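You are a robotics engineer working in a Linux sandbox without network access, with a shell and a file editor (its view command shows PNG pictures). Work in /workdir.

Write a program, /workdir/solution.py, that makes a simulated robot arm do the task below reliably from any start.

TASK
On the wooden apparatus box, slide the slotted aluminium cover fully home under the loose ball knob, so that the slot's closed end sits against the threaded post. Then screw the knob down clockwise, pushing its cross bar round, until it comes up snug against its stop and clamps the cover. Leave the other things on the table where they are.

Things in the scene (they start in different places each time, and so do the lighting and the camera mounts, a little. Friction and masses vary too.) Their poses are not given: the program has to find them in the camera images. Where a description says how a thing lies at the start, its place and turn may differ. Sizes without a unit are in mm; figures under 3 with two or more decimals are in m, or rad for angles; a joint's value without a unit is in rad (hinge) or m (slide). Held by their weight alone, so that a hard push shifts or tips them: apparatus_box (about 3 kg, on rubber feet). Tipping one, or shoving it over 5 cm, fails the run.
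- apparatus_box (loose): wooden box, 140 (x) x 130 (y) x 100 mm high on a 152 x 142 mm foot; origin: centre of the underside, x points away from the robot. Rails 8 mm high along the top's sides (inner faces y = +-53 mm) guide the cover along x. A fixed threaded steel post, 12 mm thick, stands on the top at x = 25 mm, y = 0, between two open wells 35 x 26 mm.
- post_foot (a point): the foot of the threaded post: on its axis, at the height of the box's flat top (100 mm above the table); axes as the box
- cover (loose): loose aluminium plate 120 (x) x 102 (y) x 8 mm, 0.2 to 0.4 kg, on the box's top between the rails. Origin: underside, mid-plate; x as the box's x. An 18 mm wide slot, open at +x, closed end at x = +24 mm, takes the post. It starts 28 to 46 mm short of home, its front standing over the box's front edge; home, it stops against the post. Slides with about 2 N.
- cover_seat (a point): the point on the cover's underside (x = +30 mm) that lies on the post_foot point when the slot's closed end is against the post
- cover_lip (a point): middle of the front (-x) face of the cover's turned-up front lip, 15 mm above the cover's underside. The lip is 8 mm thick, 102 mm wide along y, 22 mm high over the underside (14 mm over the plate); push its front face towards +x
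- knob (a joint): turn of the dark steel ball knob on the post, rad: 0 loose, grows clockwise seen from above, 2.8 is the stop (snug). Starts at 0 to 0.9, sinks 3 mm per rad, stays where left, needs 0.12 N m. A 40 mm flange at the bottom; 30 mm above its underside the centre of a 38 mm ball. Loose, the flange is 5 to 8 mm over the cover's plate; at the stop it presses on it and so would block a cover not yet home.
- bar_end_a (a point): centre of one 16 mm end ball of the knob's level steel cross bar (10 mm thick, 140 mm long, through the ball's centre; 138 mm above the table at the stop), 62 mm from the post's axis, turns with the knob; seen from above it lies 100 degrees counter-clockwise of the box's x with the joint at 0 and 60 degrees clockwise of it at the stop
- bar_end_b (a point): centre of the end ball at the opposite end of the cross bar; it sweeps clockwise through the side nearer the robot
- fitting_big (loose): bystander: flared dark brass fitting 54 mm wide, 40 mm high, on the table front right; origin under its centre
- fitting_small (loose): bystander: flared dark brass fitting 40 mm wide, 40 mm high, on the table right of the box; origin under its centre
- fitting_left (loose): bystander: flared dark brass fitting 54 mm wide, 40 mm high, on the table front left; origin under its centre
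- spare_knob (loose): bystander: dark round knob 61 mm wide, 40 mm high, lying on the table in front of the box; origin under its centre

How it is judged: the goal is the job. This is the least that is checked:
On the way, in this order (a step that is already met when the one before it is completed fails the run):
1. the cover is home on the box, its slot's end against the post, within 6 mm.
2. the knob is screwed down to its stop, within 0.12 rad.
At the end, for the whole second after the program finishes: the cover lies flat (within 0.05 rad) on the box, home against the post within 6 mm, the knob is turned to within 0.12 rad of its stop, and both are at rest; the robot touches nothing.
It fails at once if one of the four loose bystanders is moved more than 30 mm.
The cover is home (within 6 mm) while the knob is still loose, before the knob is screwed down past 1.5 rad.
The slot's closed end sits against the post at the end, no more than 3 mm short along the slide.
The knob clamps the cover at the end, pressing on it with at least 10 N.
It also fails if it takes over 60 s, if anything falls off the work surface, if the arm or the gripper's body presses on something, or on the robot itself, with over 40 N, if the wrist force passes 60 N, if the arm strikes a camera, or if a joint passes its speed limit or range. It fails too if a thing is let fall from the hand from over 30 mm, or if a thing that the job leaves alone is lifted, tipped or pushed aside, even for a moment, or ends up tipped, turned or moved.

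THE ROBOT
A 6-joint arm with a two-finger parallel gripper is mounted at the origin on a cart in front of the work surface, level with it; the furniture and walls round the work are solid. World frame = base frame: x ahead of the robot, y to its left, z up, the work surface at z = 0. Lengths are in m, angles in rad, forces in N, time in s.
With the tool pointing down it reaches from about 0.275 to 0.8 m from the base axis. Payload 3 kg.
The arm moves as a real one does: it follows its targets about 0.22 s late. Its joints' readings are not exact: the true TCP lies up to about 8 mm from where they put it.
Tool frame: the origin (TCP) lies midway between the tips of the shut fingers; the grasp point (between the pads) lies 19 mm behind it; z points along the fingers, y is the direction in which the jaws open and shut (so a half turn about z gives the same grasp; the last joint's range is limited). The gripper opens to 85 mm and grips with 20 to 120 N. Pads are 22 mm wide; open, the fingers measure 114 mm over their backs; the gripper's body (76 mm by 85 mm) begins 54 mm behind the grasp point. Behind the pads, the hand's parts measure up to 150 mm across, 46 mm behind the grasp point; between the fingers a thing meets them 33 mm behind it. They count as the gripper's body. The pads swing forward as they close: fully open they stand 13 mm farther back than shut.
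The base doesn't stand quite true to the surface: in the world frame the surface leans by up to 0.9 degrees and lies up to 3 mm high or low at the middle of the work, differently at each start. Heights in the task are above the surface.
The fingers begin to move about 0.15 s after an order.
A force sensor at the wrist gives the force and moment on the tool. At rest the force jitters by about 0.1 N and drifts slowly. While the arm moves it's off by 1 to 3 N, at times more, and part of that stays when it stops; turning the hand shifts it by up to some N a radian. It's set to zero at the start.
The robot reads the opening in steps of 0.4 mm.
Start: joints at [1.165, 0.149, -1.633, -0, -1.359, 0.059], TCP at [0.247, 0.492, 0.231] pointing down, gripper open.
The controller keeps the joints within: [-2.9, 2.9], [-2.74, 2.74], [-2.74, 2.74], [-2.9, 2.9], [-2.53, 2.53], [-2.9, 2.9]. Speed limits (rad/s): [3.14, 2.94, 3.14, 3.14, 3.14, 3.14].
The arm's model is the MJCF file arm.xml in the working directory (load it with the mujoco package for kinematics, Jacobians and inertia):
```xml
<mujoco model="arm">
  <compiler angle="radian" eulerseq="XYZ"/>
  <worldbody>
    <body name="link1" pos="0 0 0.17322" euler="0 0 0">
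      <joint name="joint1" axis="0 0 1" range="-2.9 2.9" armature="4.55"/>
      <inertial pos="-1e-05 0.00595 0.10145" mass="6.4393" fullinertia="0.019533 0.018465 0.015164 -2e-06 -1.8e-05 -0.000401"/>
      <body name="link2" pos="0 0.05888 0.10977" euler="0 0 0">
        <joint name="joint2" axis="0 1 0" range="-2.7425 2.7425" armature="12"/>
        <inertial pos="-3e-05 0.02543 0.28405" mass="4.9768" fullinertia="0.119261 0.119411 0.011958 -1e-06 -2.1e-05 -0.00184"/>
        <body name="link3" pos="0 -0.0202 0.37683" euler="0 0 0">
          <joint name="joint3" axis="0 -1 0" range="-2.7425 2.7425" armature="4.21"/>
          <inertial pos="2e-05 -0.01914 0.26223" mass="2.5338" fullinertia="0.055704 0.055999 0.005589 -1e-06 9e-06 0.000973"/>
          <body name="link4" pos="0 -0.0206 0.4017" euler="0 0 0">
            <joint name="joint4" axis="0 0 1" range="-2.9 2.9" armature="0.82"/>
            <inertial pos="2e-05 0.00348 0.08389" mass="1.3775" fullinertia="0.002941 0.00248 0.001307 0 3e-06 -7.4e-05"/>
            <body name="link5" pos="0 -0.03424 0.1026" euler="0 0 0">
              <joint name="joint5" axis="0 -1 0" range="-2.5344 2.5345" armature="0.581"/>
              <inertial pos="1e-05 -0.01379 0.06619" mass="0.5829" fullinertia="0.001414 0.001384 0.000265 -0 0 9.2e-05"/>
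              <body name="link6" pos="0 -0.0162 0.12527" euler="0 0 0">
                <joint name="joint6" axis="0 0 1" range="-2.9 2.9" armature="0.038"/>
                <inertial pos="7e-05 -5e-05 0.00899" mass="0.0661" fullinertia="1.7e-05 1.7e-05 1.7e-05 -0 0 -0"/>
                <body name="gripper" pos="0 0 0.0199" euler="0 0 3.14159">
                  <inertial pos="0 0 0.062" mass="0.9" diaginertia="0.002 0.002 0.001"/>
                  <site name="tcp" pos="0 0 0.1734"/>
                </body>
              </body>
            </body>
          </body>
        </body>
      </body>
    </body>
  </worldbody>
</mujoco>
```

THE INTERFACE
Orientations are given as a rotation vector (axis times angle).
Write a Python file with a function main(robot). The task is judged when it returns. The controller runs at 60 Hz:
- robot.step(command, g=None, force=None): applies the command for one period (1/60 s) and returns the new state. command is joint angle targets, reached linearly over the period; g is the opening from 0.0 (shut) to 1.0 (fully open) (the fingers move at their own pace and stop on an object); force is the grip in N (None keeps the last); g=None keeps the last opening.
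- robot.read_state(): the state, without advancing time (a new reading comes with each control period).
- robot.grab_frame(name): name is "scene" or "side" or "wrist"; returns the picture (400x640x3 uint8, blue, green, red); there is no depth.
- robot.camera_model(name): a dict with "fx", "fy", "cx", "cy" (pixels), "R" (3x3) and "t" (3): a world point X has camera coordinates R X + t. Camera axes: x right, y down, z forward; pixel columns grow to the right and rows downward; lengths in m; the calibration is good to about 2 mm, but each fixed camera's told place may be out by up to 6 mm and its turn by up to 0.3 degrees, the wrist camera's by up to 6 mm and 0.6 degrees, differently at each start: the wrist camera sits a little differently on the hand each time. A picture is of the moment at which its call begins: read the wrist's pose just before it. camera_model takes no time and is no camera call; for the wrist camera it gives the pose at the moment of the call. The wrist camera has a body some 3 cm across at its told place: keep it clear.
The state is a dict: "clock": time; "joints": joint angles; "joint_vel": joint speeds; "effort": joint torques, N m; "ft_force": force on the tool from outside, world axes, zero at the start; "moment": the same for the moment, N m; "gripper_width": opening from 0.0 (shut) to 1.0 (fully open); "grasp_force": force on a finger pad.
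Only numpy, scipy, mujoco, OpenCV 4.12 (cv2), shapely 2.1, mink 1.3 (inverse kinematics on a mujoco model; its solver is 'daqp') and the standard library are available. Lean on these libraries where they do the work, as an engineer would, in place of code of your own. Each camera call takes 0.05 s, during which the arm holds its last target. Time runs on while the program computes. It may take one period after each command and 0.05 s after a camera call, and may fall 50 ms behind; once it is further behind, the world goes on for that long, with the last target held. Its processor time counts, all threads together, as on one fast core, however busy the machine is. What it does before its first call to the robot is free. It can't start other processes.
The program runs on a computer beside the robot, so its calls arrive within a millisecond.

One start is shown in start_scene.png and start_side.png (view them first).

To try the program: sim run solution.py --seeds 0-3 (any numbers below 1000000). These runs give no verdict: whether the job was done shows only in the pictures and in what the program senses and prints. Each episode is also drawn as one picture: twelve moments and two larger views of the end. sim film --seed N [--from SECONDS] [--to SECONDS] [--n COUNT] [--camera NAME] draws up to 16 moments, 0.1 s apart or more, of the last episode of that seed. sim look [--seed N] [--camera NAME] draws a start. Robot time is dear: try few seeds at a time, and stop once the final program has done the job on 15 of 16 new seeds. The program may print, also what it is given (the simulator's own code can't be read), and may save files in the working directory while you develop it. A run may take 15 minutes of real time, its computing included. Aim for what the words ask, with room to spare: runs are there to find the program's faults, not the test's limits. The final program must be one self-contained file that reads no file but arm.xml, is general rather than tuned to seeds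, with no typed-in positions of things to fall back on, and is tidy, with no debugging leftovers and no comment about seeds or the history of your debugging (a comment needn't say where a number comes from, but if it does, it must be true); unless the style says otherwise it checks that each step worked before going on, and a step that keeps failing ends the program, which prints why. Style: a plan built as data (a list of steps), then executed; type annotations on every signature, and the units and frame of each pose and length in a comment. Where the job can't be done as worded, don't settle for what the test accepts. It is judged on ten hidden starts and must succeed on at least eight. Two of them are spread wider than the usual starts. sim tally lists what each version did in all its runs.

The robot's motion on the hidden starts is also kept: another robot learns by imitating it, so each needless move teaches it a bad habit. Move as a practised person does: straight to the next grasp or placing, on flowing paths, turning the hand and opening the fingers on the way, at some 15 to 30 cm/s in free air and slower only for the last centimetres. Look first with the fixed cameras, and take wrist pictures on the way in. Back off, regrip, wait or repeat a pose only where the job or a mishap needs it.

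```bash
cd /workdir; ls -la; sim --help; cat arm.xml | head -5; nproc
```

View /workdir/start_scene.png

View /workdir/start_side.png

```text
total 648
drwxr-xr-x  3 agent agent   4096 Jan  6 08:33 .
drwxr-xr-x 23 root  root    4096 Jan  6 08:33 ..
-rw-r--r--  1 agent agent   2088 Jan  1  1970 arm.xml
drwxr-xr-x  2 agent agent   4096 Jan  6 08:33 pics
-rw-r--r--  1 agent agent 350886 Jan  1  1970 start_scene.png
-rw-r--r--  1 agent agent 291365 Jan  1  1970 start_side.png
usage: sim [-h] {run,look,film,tally} ...

positional arguments:
  {run,look,film,tally}

options:
  -h, --help            show this help message and exit
<mujoco model="arm">
  <compiler angle="radian" eulerseq="XYZ"/>
  <worldbody>
    <body name="link1" pos="0 0 0.17322" euler="0 0 0">
      <joint name="joint1" axis="0 0 1" range="-2.9 2.9" armature="4.55"/>
4
```

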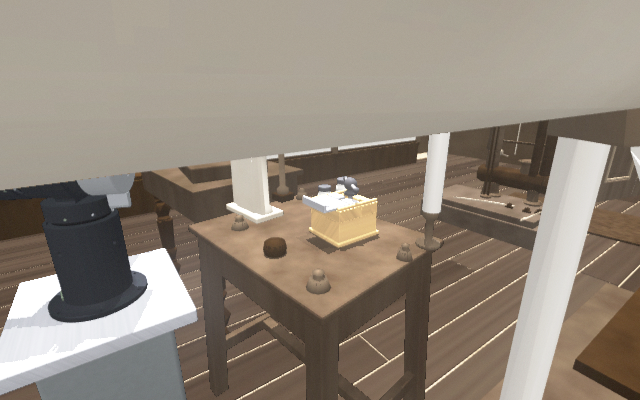

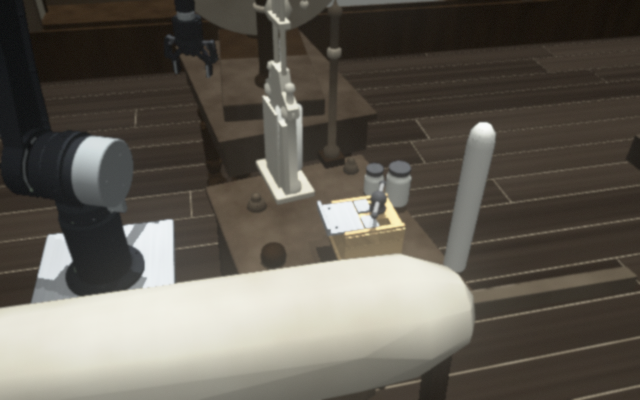

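```bash
cd /workdir; ls pics; for c in run look film tally; do sim $c --help; done
cat > probe.py <<'E'
import numpy as np, cv2, pickle
def main(robot):
    s=robot.read_state(); print(s)
    for n in ['scene','side','wrist']:
        m=robot.camera_model(n); R=np.array(m['R']); t=np.array(m['t'])
        print(n,m,-R.T@t)
        cv2.imwrite(f'p_{n}.png',robot.grab_frame(n))
E
sim run probe.py --seeds 0; ls . pics
```

```text
usage: sim run [-h] [--seeds SEEDS] [--film] program

positional arguments:
  program

options:
  -h, --help     show this help message and exit
  --seeds SEEDS
  --film
usage: sim look [-h] [--seed SEED] [--camera CAMERA]

options:
  -h, --help       show this help message and exit
  --seed SEED
  --camera CAMERA
usage: sim film [-h] [--seed SEED] [--from START] [--to STOP] [--n N]
                [--camera CAMERA]

options:
  -h, --help       show this help message and exit
  --seed SEED
  --from START
  --to STOP
  --n N
  --camera CAMERA
usage: sim tally [-h] [program]

positional arguments:
  program

options:
  -h, --help  show this help message and exit
seed 0: ran (1.45 s)
  peaks (forces smoothed over 0.04 s; joint_speed as a share of its limit): {'wrist_N': 0.03, 'joint_speed': 0.0}
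  printed:
    {'clock': 0.0, 'joints': array([ 1.16490020e+00,  1.49608795e-01, -1.63353688e+00,  8.06204959e-05,
           -1.35949364e+00,  5.88944367e-02]), 'joint_vel': array([ 4.75188705e-04, -2.51078936e-04, -1.04319797e-03, -8.52997564e-04,
           -9.23387510e-04, -7.88718530e-06]), 'effort': array([-4.42835186e-02, -3.48254061e+01,  2.00383691e+01, -7.11775296e-01,
           -4.36461528e-02,  8.08854645e-03]), 'ft_force': array([0., 0., 0.]), 'moment': array([-8.69471379e-05, -1.22337401e-03,  7.40031660e-04]), 'grasp_force': 0.0, 'gripper_width': 1.0006557377049181}
    scene {'fx': 321.33249308112164, 'fy': 321.33249308112164, 'cx': 315.56489380950336, 'cy': 198.71103532214687, 'R': array([[ 0.83851645, -0.54370007, -0.03578256],
           [-0.18632488, -0.22440653, -0.95651699],
           [ 0.51202851,  0.80872241, -0.28947342]]), 't': array([-0.43163604,  0.19802592,  0.6687928 ])} [ 0.05639009 -0.73110996  0.36756785]
    side {'fx': 558.1541861324155, 'fy': 558.1541861324155, 'cx': 329.6107631147788, 'cy': 201.41359385082012, 'R': array([[ 0.96761041, -0.25151241, -0.0217162 ],
           [-0.17083252, -0.5890235 , -0.78985287],
           [ 0.18586645,  0.7679797 , -0.61291178]]), 't': array([-0.49696506,  0.16755109,  1.29413181])} [ 0.26895605 -1.02016831  0.91473715]
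    wrist {'fx': 277.4273798483812, 'fy': 277.4273798483812, 'cx': 317.137079489053, 'cy': 201.9551781057133, 'R': array([[ 8.93649821e-01, -4.48764553e-01,  6.10709330e-04],
           [-4.31891689e-01, -8.59678697e-01,  2.72804154e-01],
           [-1.21899821e-01, -2.44055144e-01, -9.62069395e-01]]), 't': array([0.01630325, 0.49430135, 0.52769524])} [0.2632412  0.5610434  0.37282202]
1 run
.:
arm.xml
p_scene.png
p_side.png
p_wrist.png
pics
probe.py
start_scene.png
start_side.png

pics:
```

```bash
cd /workdir; for s in 1 2 3 4; do sim look --seed $s; done; sim look --seed 1 --camera side;  ls pics . ; python -c "
import cv2,numpy as np
a=cv2.imread('p_scene.png')[140:300,180:460];b=cv2.imread('p_side.png')[130:290,200:480]
cv2.imwrite('z.png',cv2.resize(np.vstack([a,b]),None,fx=4,fy=4,interpolation=cv2.INTER_CUBIC))"
```

View /workdir/z.png

View /workdir/p_wrist.png

```text
picture: /workdir/pics/look_1.png
picture: /workdir/pics/look_2.png
picture: /workdir/pics/look_3.png
picture: /workdir/pics/look_4.png
picture: /workdir/pics/look_5.png
.:
arm.xml
p_scene.png
p_side.png
p_wrist.png
pics
probe.py
start_scene.png
start_side.png

pics:
look_1.png
look_2.png
look_3.png
look_4.png
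look_5.png
```

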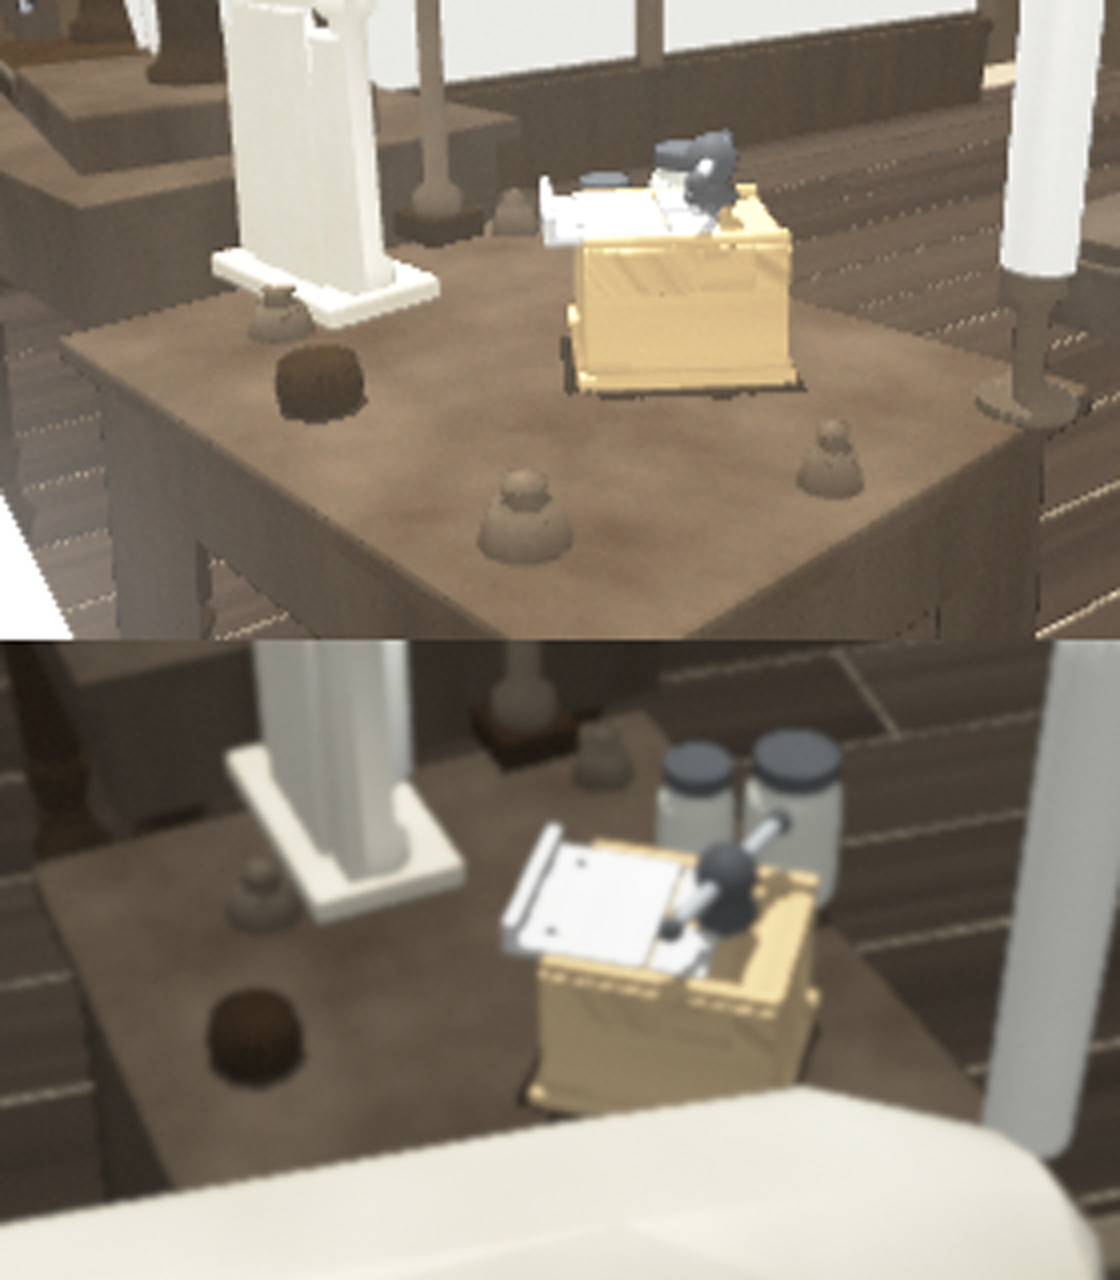

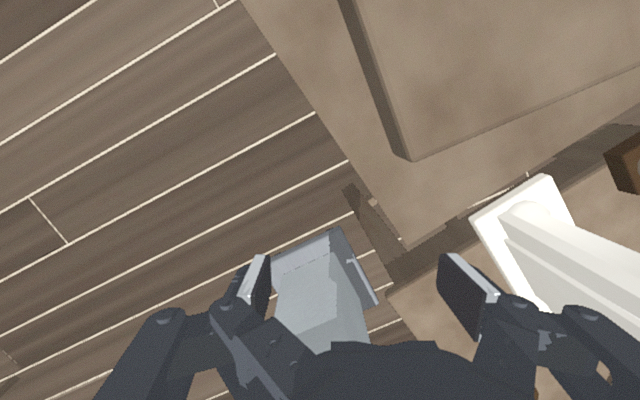

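```bash
cd /workdir; python -c "
import cv2,numpy as np
i=[cv2.imread(f'pics/look_{k}.png') for k in range(1,6)];print([x.shape for x in i])
cv2.imwrite('z.png',np.vstack([np.hstack(i[:2]),np.hstack(i[2:4]),np.hstack([i[4],i[4]*0])]))"
```

View /workdir/z.png

```text
[(400, 640, 3), (400, 640, 3), (400, 640, 3), (400, 640, 3), (400, 640, 3)]
```

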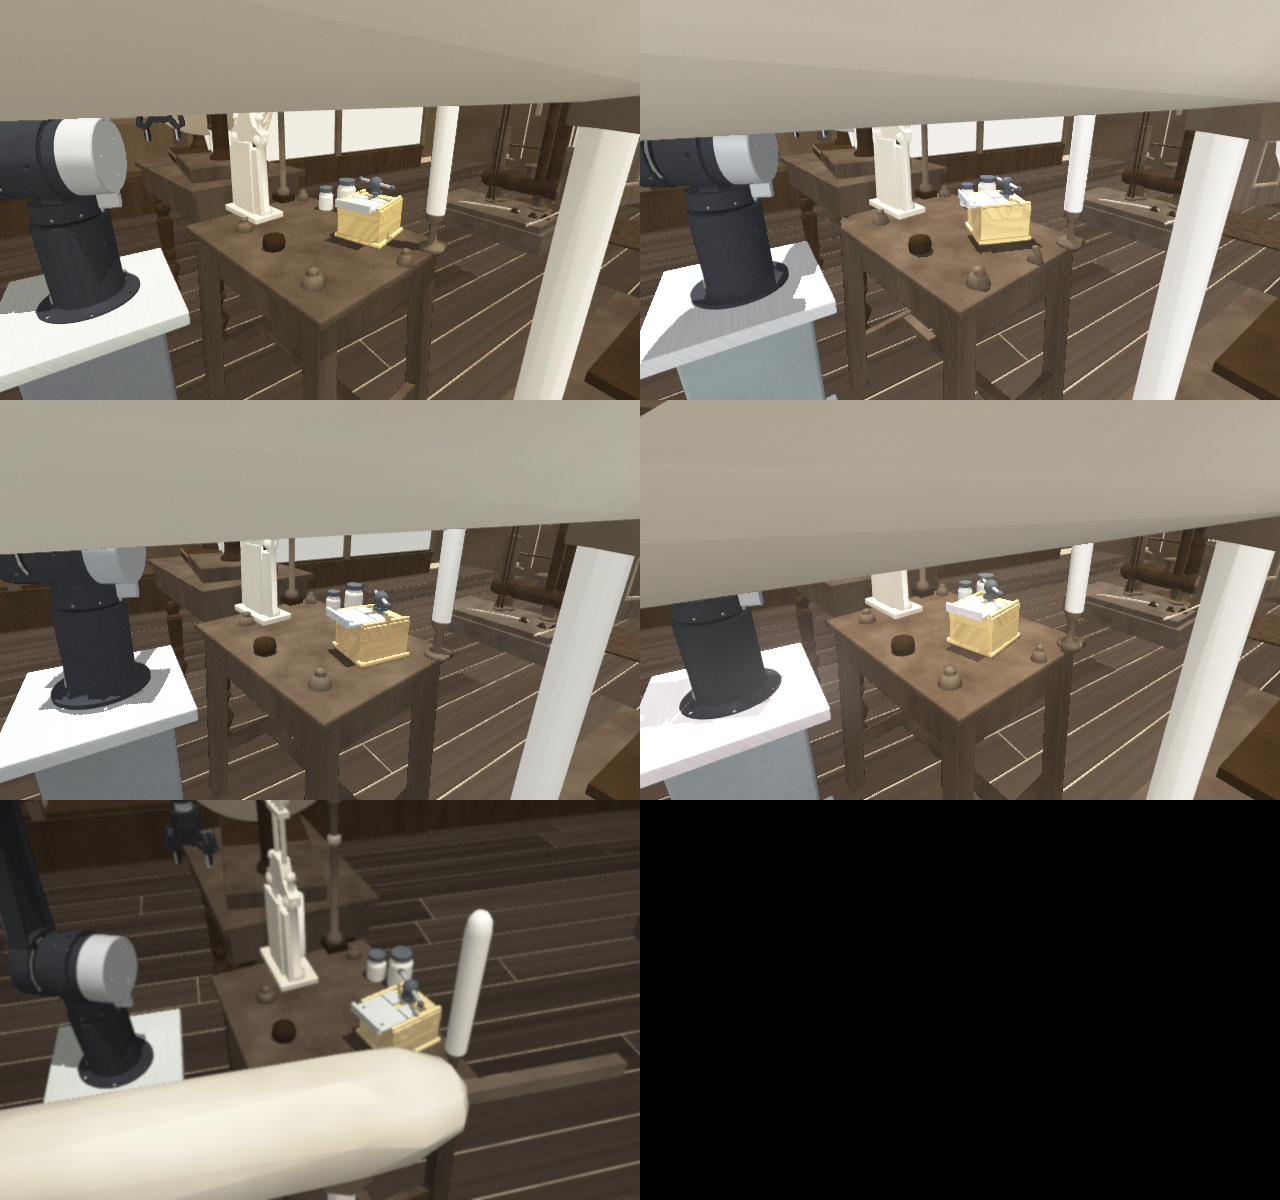

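```bash
cd /workdir; cat > t.py <<'E'
import numpy as np
S=dict(f=321.33,c=(315.56,198.71),R=np.array([[ 0.83851645, -0.54370007, -0.03578256],[-0.18632488, -0.22440653, -0.95651699],[ 0.51202851,  0.80872241, -0.28947342]]),t=np.array([-0.43163604,  0.19802592,  0.6687928 ]))
D=dict(f=558.15,c=(329.61,201.41),R=np.array([[ 0.96761041, -0.25151241, -0.0217162 ],[-0.17083252, -0.5890235 , -0.78985287],[ 0.18586645,  0.7679797 , -0.61291178]]),t=np.array([-0.49696506,  0.16755109,  1.29413181]))
def bp(C,u,v,z):
    o=-C['R'].T@C['t'];d=C['R'].T@np.array([(u-C['c'][0])/C['f'],(v-C['c'][1])/C['f'],1]);return (o+d*(z-o[2])/d[2]).round(3)
f=lambda u,v,z:bp(S,180+u/4,140+v/4,z); g=lambda u,v,z:bp(D,200+u/4,130+(v-640)/4,z)
print('stand base',g(228,760,.015),g(320,905,.015),g(463,865,.015),f(213,258,.015),f(335,312,.015),f(438,275,.015))
print('table',f(62,345,0),g(38,875,0),g(645,710,0),f(1040,430,0))
print('knob',f(712,165,.142),g(725,870,.142),'lip',g(555,825,.122),g(508,920,.122))
print('pole',f(1030,405,0),'jars',g(697,762,.09),g(797,752,.1),'spare',f(320,390,.02),g(255,1035,.02))
E
python t.py
```

View /workdir/p_side.png

```text
stand base [0.388 0.357 0.015] [0.42  0.166 0.015] [0.522 0.183 0.015] [0.405 0.387 0.015] [0.434 0.181 0.015] [0.545 0.211 0.015]
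table [0.244 0.288 0.   ] [0.24  0.274 0.   ] [0.706 0.358 0.   ] [ 0.719 -0.269  0.   ]
knob [ 0.646 -0.034  0.142] [ 0.632 -0.034  0.142] lip [0.556 0.065 0.122] [ 0.505 -0.02   0.122]
pole [ 0.746 -0.241 -0.   ] jars [0.677 0.152 0.09 ] [0.739 0.13  0.1  ] spare [0.357 0.032 0.02 ] [0.356 0.04  0.02 ]
```

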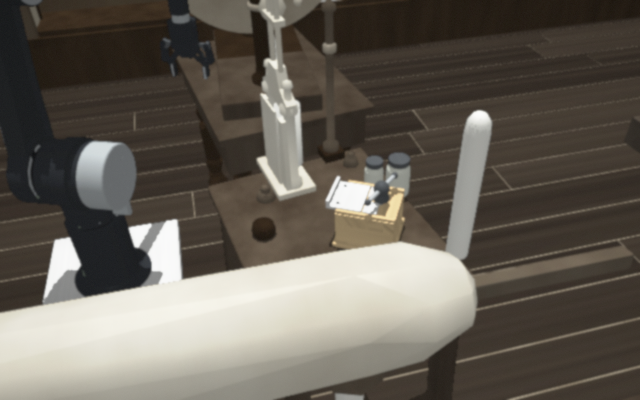

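```bash
cd /workdir; mkdir -p data; cat > probe.py <<'E'
import numpy as np, cv2, pickle, mujoco, mink, time, os
from scipy.interpolate import CubicSpline
from scipy.spatial.transform import Rotation as Ro
m=mujoco.MjModel.from_xml_path('arm.xml'); cfg=mink.Configuration(m); task=mink.FrameTask('tcp','site',1.0,1.0)
d=mujoco.MjData(m)
def fk(q):
    d.qpos[:]=q; mujoco.mj_kinematics(m,d); return d.site_xpos[0].copy(), d.site_xmat[0].reshape(3,3).copy()
def ik(p,R):
    task.set_target(mink.SE3.from_rotation_and_translation(mink.SO3.from_matrix(R),p))
    for _ in range(2): cfg.integrate_inplace(mink.solve_ik(cfg,[task],1.0,'daqp',1e-6),1.0)
    return cfg.q.copy()
def main(robot):
    s=robot.read_state(); cfg.update(s['joints']); p0,R0=fk(s['joints']); print(p0,R0.round(3))
    pics=[];log=[]
    def grab(n):
        st=robot.read_state(); c=robot.camera_model(n); pics.append((n,st,c,robot.grab_frame(n)))
    for n in ['scene','side','wrist']: grab(n)
    y0=np.arctan2(R0[1,0],R0[0,0]); yt=0 if abs(y0)<np.pi/2 else np.pi*np.sign(y0)
    W=np.array([[*p0,y0],[0.265,0.28,0.24,y0+(yt-y0)*0.35],[0.32,0.08,0.24,y0+(yt-y0)*.75],[0.46,0,0.2,yt]])
    D=np.diag([1,-1,-1.])
    def go(W,T,shots=()):
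        L=np.r_[0,np.cumsum(np.linalg.norm(np.diff(W[:,:3],axis=0),axis=1)+1e-4)]; sp=CubicSpline(L/L[-1],W,bc_type='natural'); n=int(T*60)
        for i in range(n+25):
            u=min(1,(i+1)/n); w=sp(u*u*(3-2*u)); q=ik(w[:3],Ro.from_euler('z',w[3]).as_matrix()@D)
            st=robot.step(q); log.append((q,st))
            if i in shots: grab('wrist')
        grab('wrist')
    go(W,3,(70,110,150))
    go(np.array([W[-1],[0.54,0,0.19,yt]]),.6)
    go(np.array([[0.54,0,0.19,yt],[0.62,0,0.19,yt]]),.6)
    grab('side');grab('scene')
    k=len(os.listdir('data')); pickle.dump((pics,log),open(f'data/a{time.time():.3f}.pkl','wb')); print(k)
E
sim run probe.py --seeds 0; ls data pics
```

```text
seed 0: ran (7.3 s)
  peaks (forces smoothed over 0.04 s; joint_speed as a share of its limit): {'wrist_N': 0.72, 'joint_speed': 0.27}
  printed:
    [0.24639918 0.49144717 0.23075202] [[ 0.448  0.894 -0.   ]
     [ 0.894 -0.448 -0.001]
     [-0.001 -0.    -1.   ]]
    0
seed 0 drawn, picture: /workdir/pics/film_2_0.png
1 run
data:
a1799224875.339.pkl

pics:
film_2_0.png
look_1.png
look_2.png
look_3.png
look_4.png
look_5.png
```

```bash
cd /workdir; cat > v.py <<'E'
import pickle,glob,cv2,numpy as np,sys
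pics,log=pickle.load(open(sorted(glob.glob('data/a*'))[-1],'rb'))
w=[p[3] for p in pics if p[0]=='wrist'][1:]
cv2.imwrite('z.png',np.vstack([np.hstack(w[i:i+2]) for i in (0,2,4)]))
for q,s in log[60:220:8]: print(round(s['clock'],3),q[[0,2]].round(4),s['joints'][[0,2]].round(4),s['ft_force'].round(2),s['moment'].round(3),s['effort'][5].round(3))
E
python v.py
```

View /workdir/z.png

View /workdir/pics/film_2_0.png

```text
1.167 [ 0.9914 -1.9519] [ 1.0605 -1.856 ] [ 0.42  0.2  -0.67] [ 0.002  0.014 -0.001] 0.813
1.3 [ 0.9336 -2.0117] [ 1.0195 -1.9153] [-0.99  0.02 -0.36] [0.01  0.002 0.005] 0.822
1.483 [ 0.8622 -2.0682] [ 0.9516 -1.9932] [0.35 0.14 0.48] [-0.023  0.012  0.009] 0.779
1.617 [ 0.775  -2.1172] [ 0.899  -2.0391] [-0.16  1.2   0.49] [ 0.026 -0.007 -0.004] 0.736
1.75 [ 0.672  -2.1539] [ 0.8263 -2.0877] [ 0.27  0.97 -0.45] [ 0.001 -0.021 -0.011] 0.258
1.883 [ 0.558  -2.1746] [ 0.735  -2.1298] [ 0.75 -0.3  -0.28] [ 0.002  0.005 -0.001] -0.82
2.017 [ 0.4433 -2.1778] [ 0.6296 -2.1593] [ 0.3  -0.43  0.22] [-0.014  0.018 -0.008] -0.843
2.2 [ 0.3405 -2.1639] [ 0.4839 -2.1746] [-0.57 -0.89  0.08] [-0.029 -0.031 -0.002] -0.847
2.333 [ 0.2583 -2.1352] [ 0.3977 -2.1748] [0.28 0.89 0.51] [-0.02   0.01  -0.013] -0.837
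2.467 [ 0.1967 -2.0969] [ 0.3133 -2.161 ] [ 0.22 -0.04  0.06] [-0.022 -0.005 -0.014] -0.815
2.6 [ 0.1519 -2.0542] [ 0.2413 -2.1292] [-0.02 -1.2  -0.02] [-0.033 -0.029 -0.006] -0.745
2.733 [ 0.1197 -2.0119] [ 0.1855 -2.0905] [ 1.1   0.2  -1.22] [-0.04  -0.022  0.008] -0.768
2.917 [ 0.0969 -1.9742] [ 0.1334 -2.0366] [ 1.67 -0.49 -0.38] [-0.033 -0.037 -0.003] 0.848
3.05 [ 0.0816 -1.9446] [ 0.1106 -2.0056] [ 0.44 -1.1   0.6 ] [-0.038 -0.026 -0.004] 0.796
3.183 [ 0.0729 -1.9261] [ 0.0924 -1.9747] [ 0.6  -0.86 -0.45] [-0.031 -0.032 -0.011] 0.793
3.317 [ 0.0704 -1.9206] [ 0.0798 -1.9479] [ 1.25 -1.53 -0.25] [-0.02  -0.043  0.005] 0.787
3.45 [ 0.0704 -1.9206] [ 0.0733 -1.9307] [ 0.6  -0.53  0.1 ] [-0.035 -0.045  0.01 ] 0.779
3.583 [ 0.0704 -1.9206] [ 0.0713 -1.9247] [ 0.53 -0.61 -0.08] [-0.001 -0.019 -0.004] 0.775
3.717 [ 0.0704 -1.9206] [ 0.0708 -1.9224] [ 0.37 -0.3  -0.22] [-0.016 -0.011  0.005] 0.812
3.9 [ 0.0689 -1.8961] [ 0.0706 -1.9208] [ 0.3  -0.75 -0.4 ] [-0.001 -0.001 -0.005] 0.742
```

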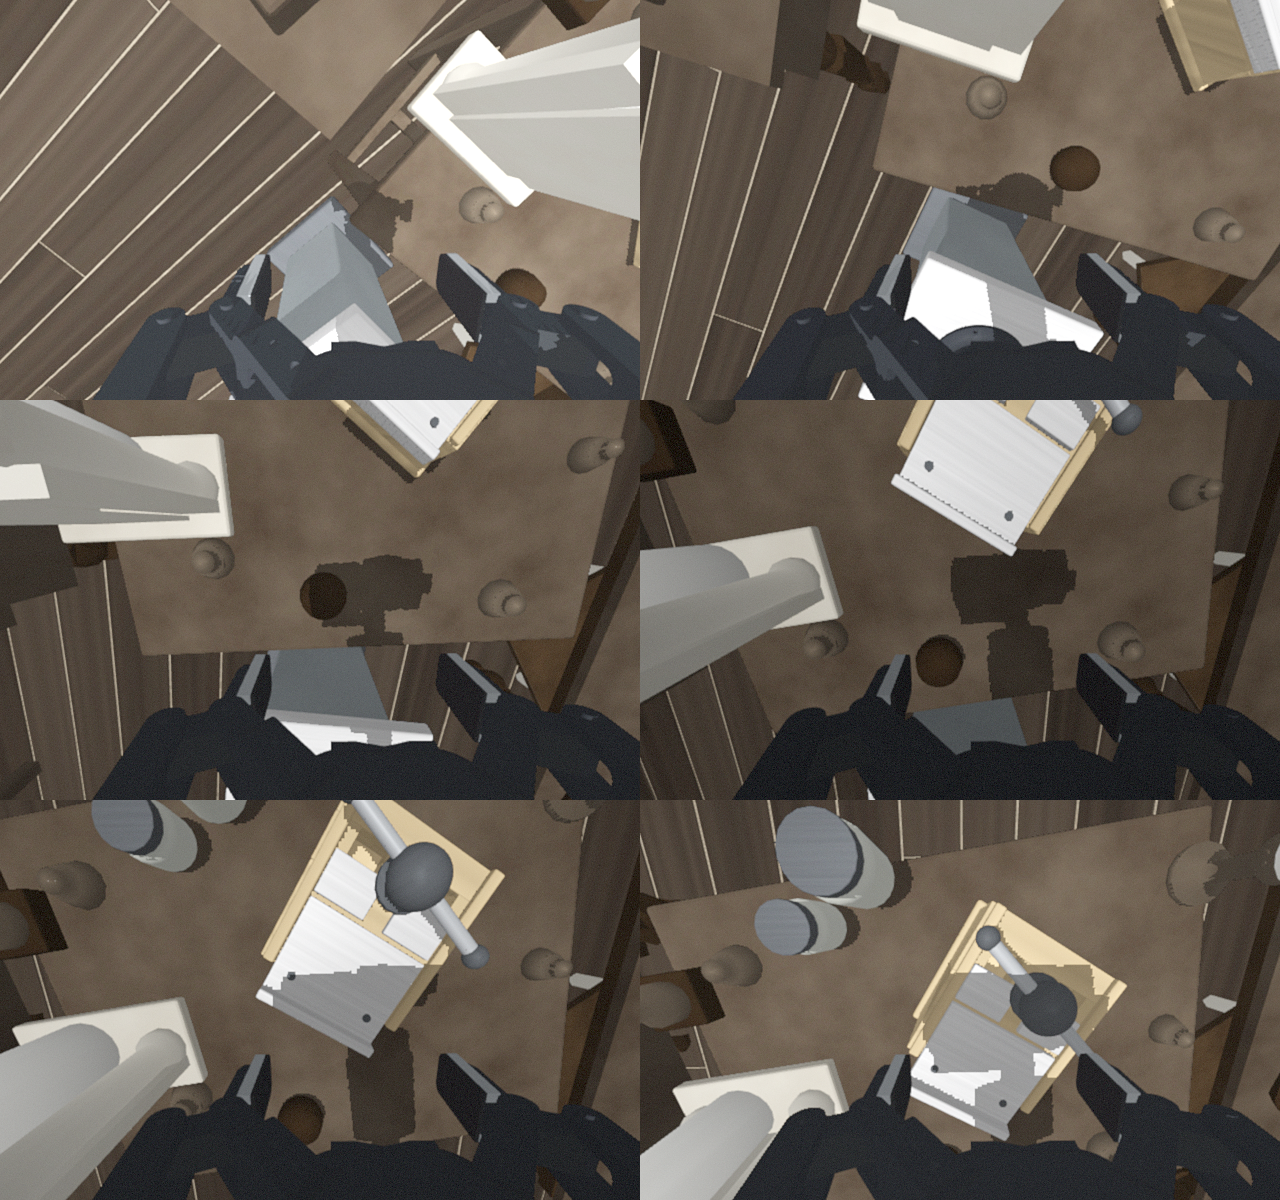

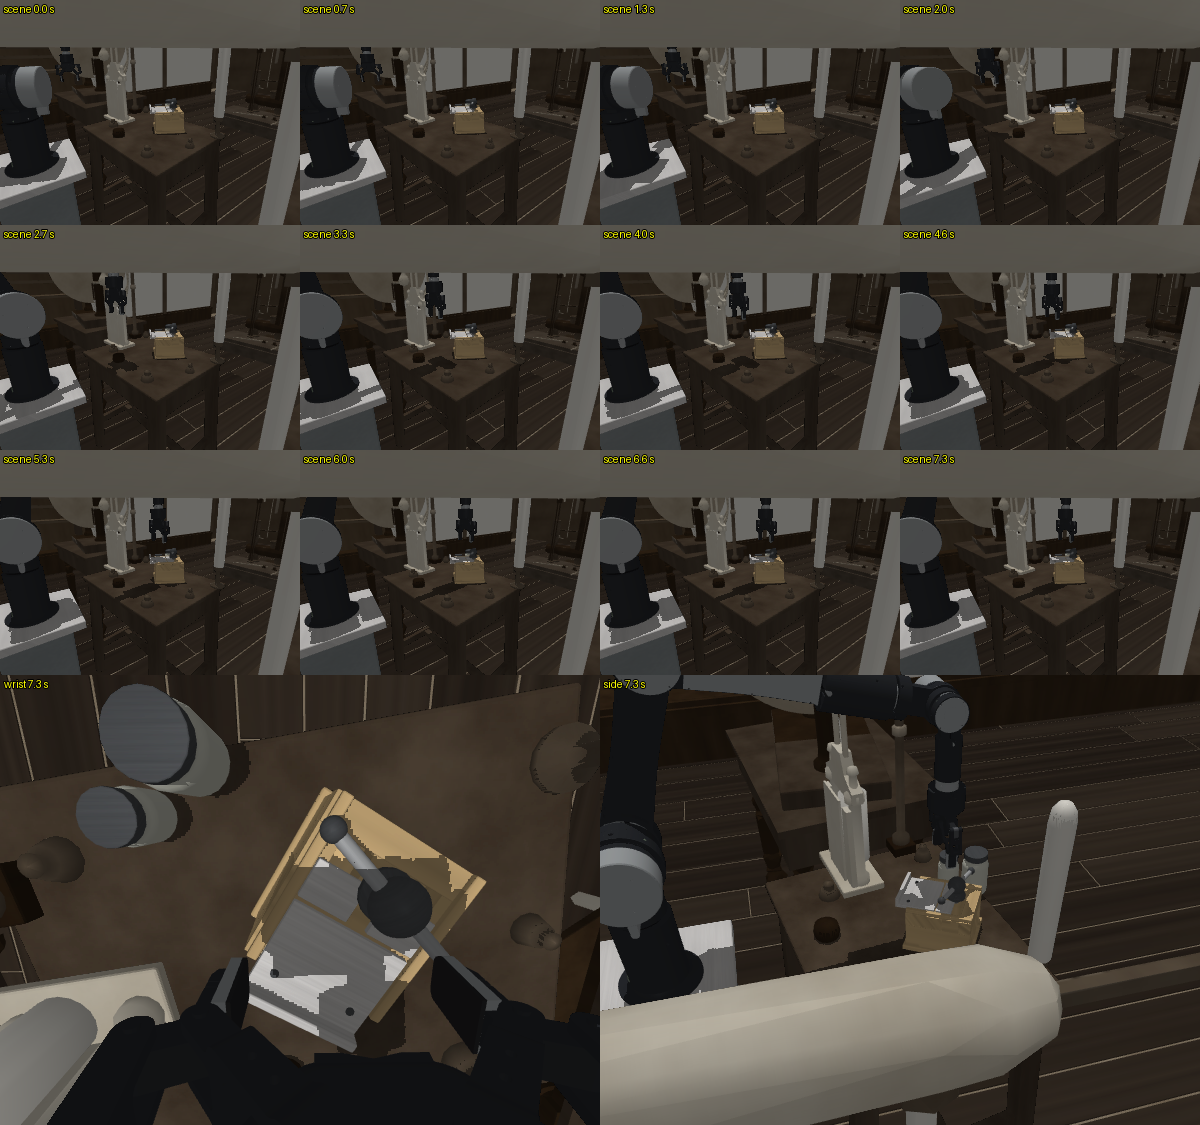

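```bash
cd /workdir; cat > still.py <<'E'
import pickle,time
def main(robot):
    pics=[]
    for n in ['scene','side','wrist']:
        st=robot.read_state(); c=robot.camera_model(n); pics.append((n,st,c,robot.grab_frame(n)))
    k=int(c['fx']*1000); pickle.dump((pics,[]),open(f'data/s{k}.pkl','wb')); print(k)
E
sim run still.py --seeds 1-16 | grep -v -e peaks -e printed | tr '\n' ' '
python - <<'E'
import pickle,glob,cv2,numpy as np
pics,log=pickle.load(open(sorted(glob.glob('data/a*'))[-1],'rb'))
w=[p[3] for p in pics if p[0]=='wrist']
cv2.imwrite('z.png',cv2.resize(w[5][:340,200:540],None,fx=3.5,fy=3.5,interpolation=cv2.INTER_CUBIC))
r=[]
for f in sorted(glob.glob('data/s*')):
    p=pickle.load(open(f,'rb'))[0]; o=[]
    for n,s,c,im in p[:2]:
        X=c['R']@[0.6,0,0.08]+c['t'];u=int(c['fx']*X[0]/X[2]+c['cx']);v=int(c['fy']*X[1]/X[2]+c['cy'])
        o.append(cv2.resize(im[v-65:v+65,u-80:u+80],None,fx=1.4,fy=1.4,interpolation=cv2.INTER_CUBIC))
    r.append(np.hstack(o))
cv2.imwrite('z2.png',np.vstack([np.hstack(r[i:i+4]) for i in range(0,16,4)]))
E
```

View /workdir/z.png

View /workdir/z2.png

```text
seed 1: ran (1.45 s)     277427 seed 2: ran (1.45 s)     277427 seed 3: ran (1.45 s)     277427 seed 4: ran (1.45 s)     277427 seed 5: ran (1.45 s)     277427 seed 6: ran (1.45 s)     277427 seed 7: ran (1.45 s)     277427 seed 8: ran (1.45 s)     277427 seed 9: ran (1.45 s)     277427 seed 10: ran (1.45 s)     277427 seed 11: ran (1.45 s)     277427 seed 12: ran (1.45 s)     277427 seed 13: ran (1.45 s)     277427 seed 14: ran (1.45 s)     277427 seed 15: ran (1.45 s)     277427 seed 16: ran (1.45 s)     277427 16 run 
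Traceback (most recent call last):
  File "<stdin>", line 12, in <module>
ValueError: need at least one array to concatenate
```

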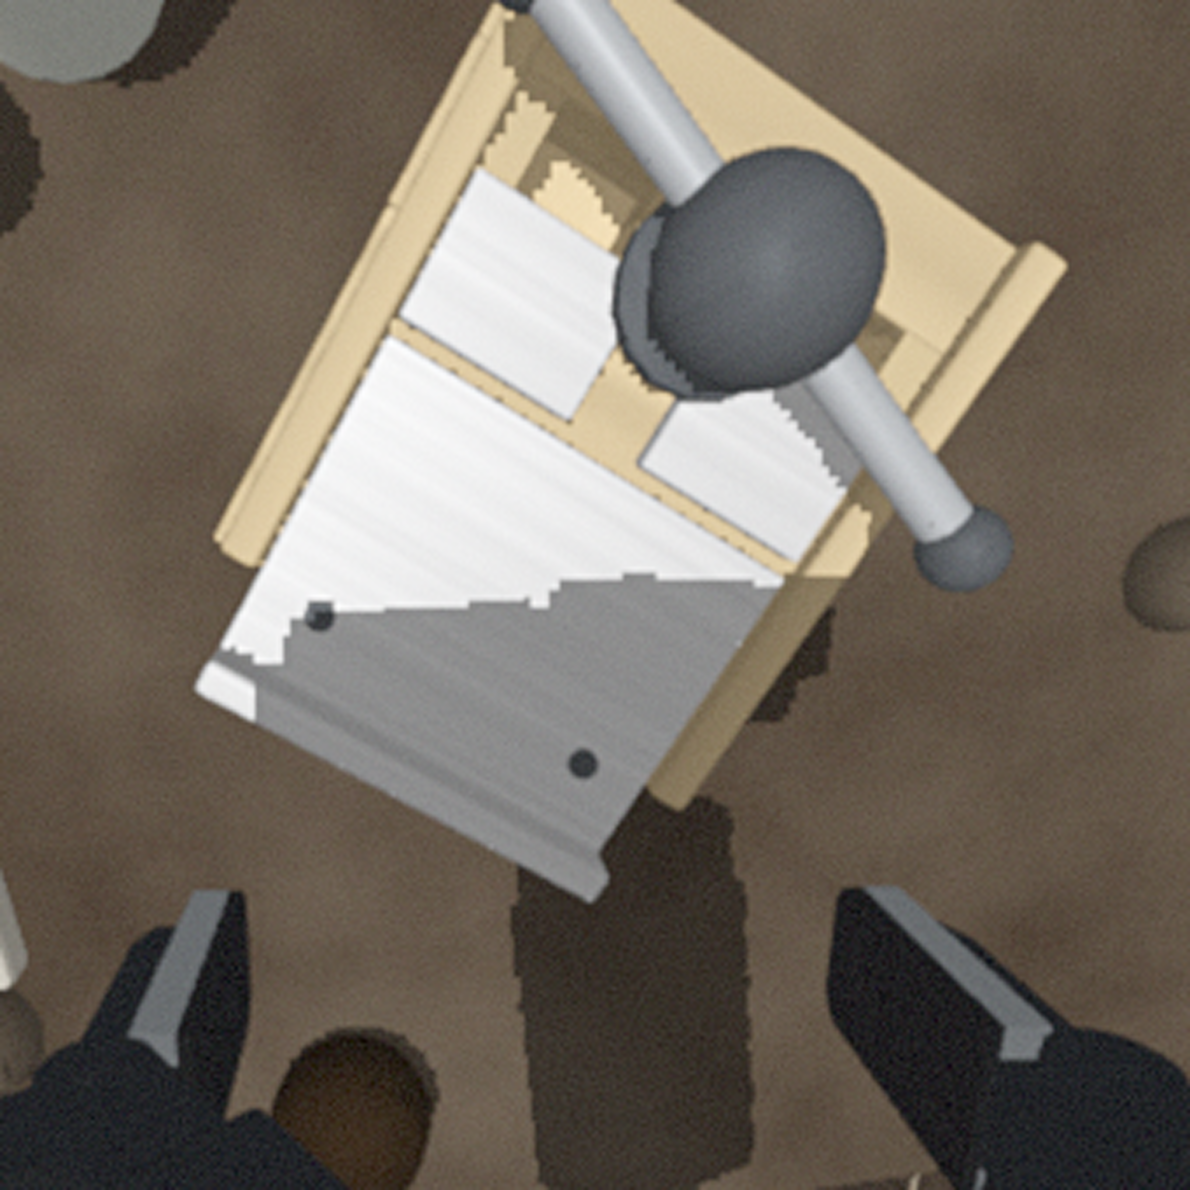

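```text
The path /workdir/z2.png does not exist. Please provide a valid path.
```

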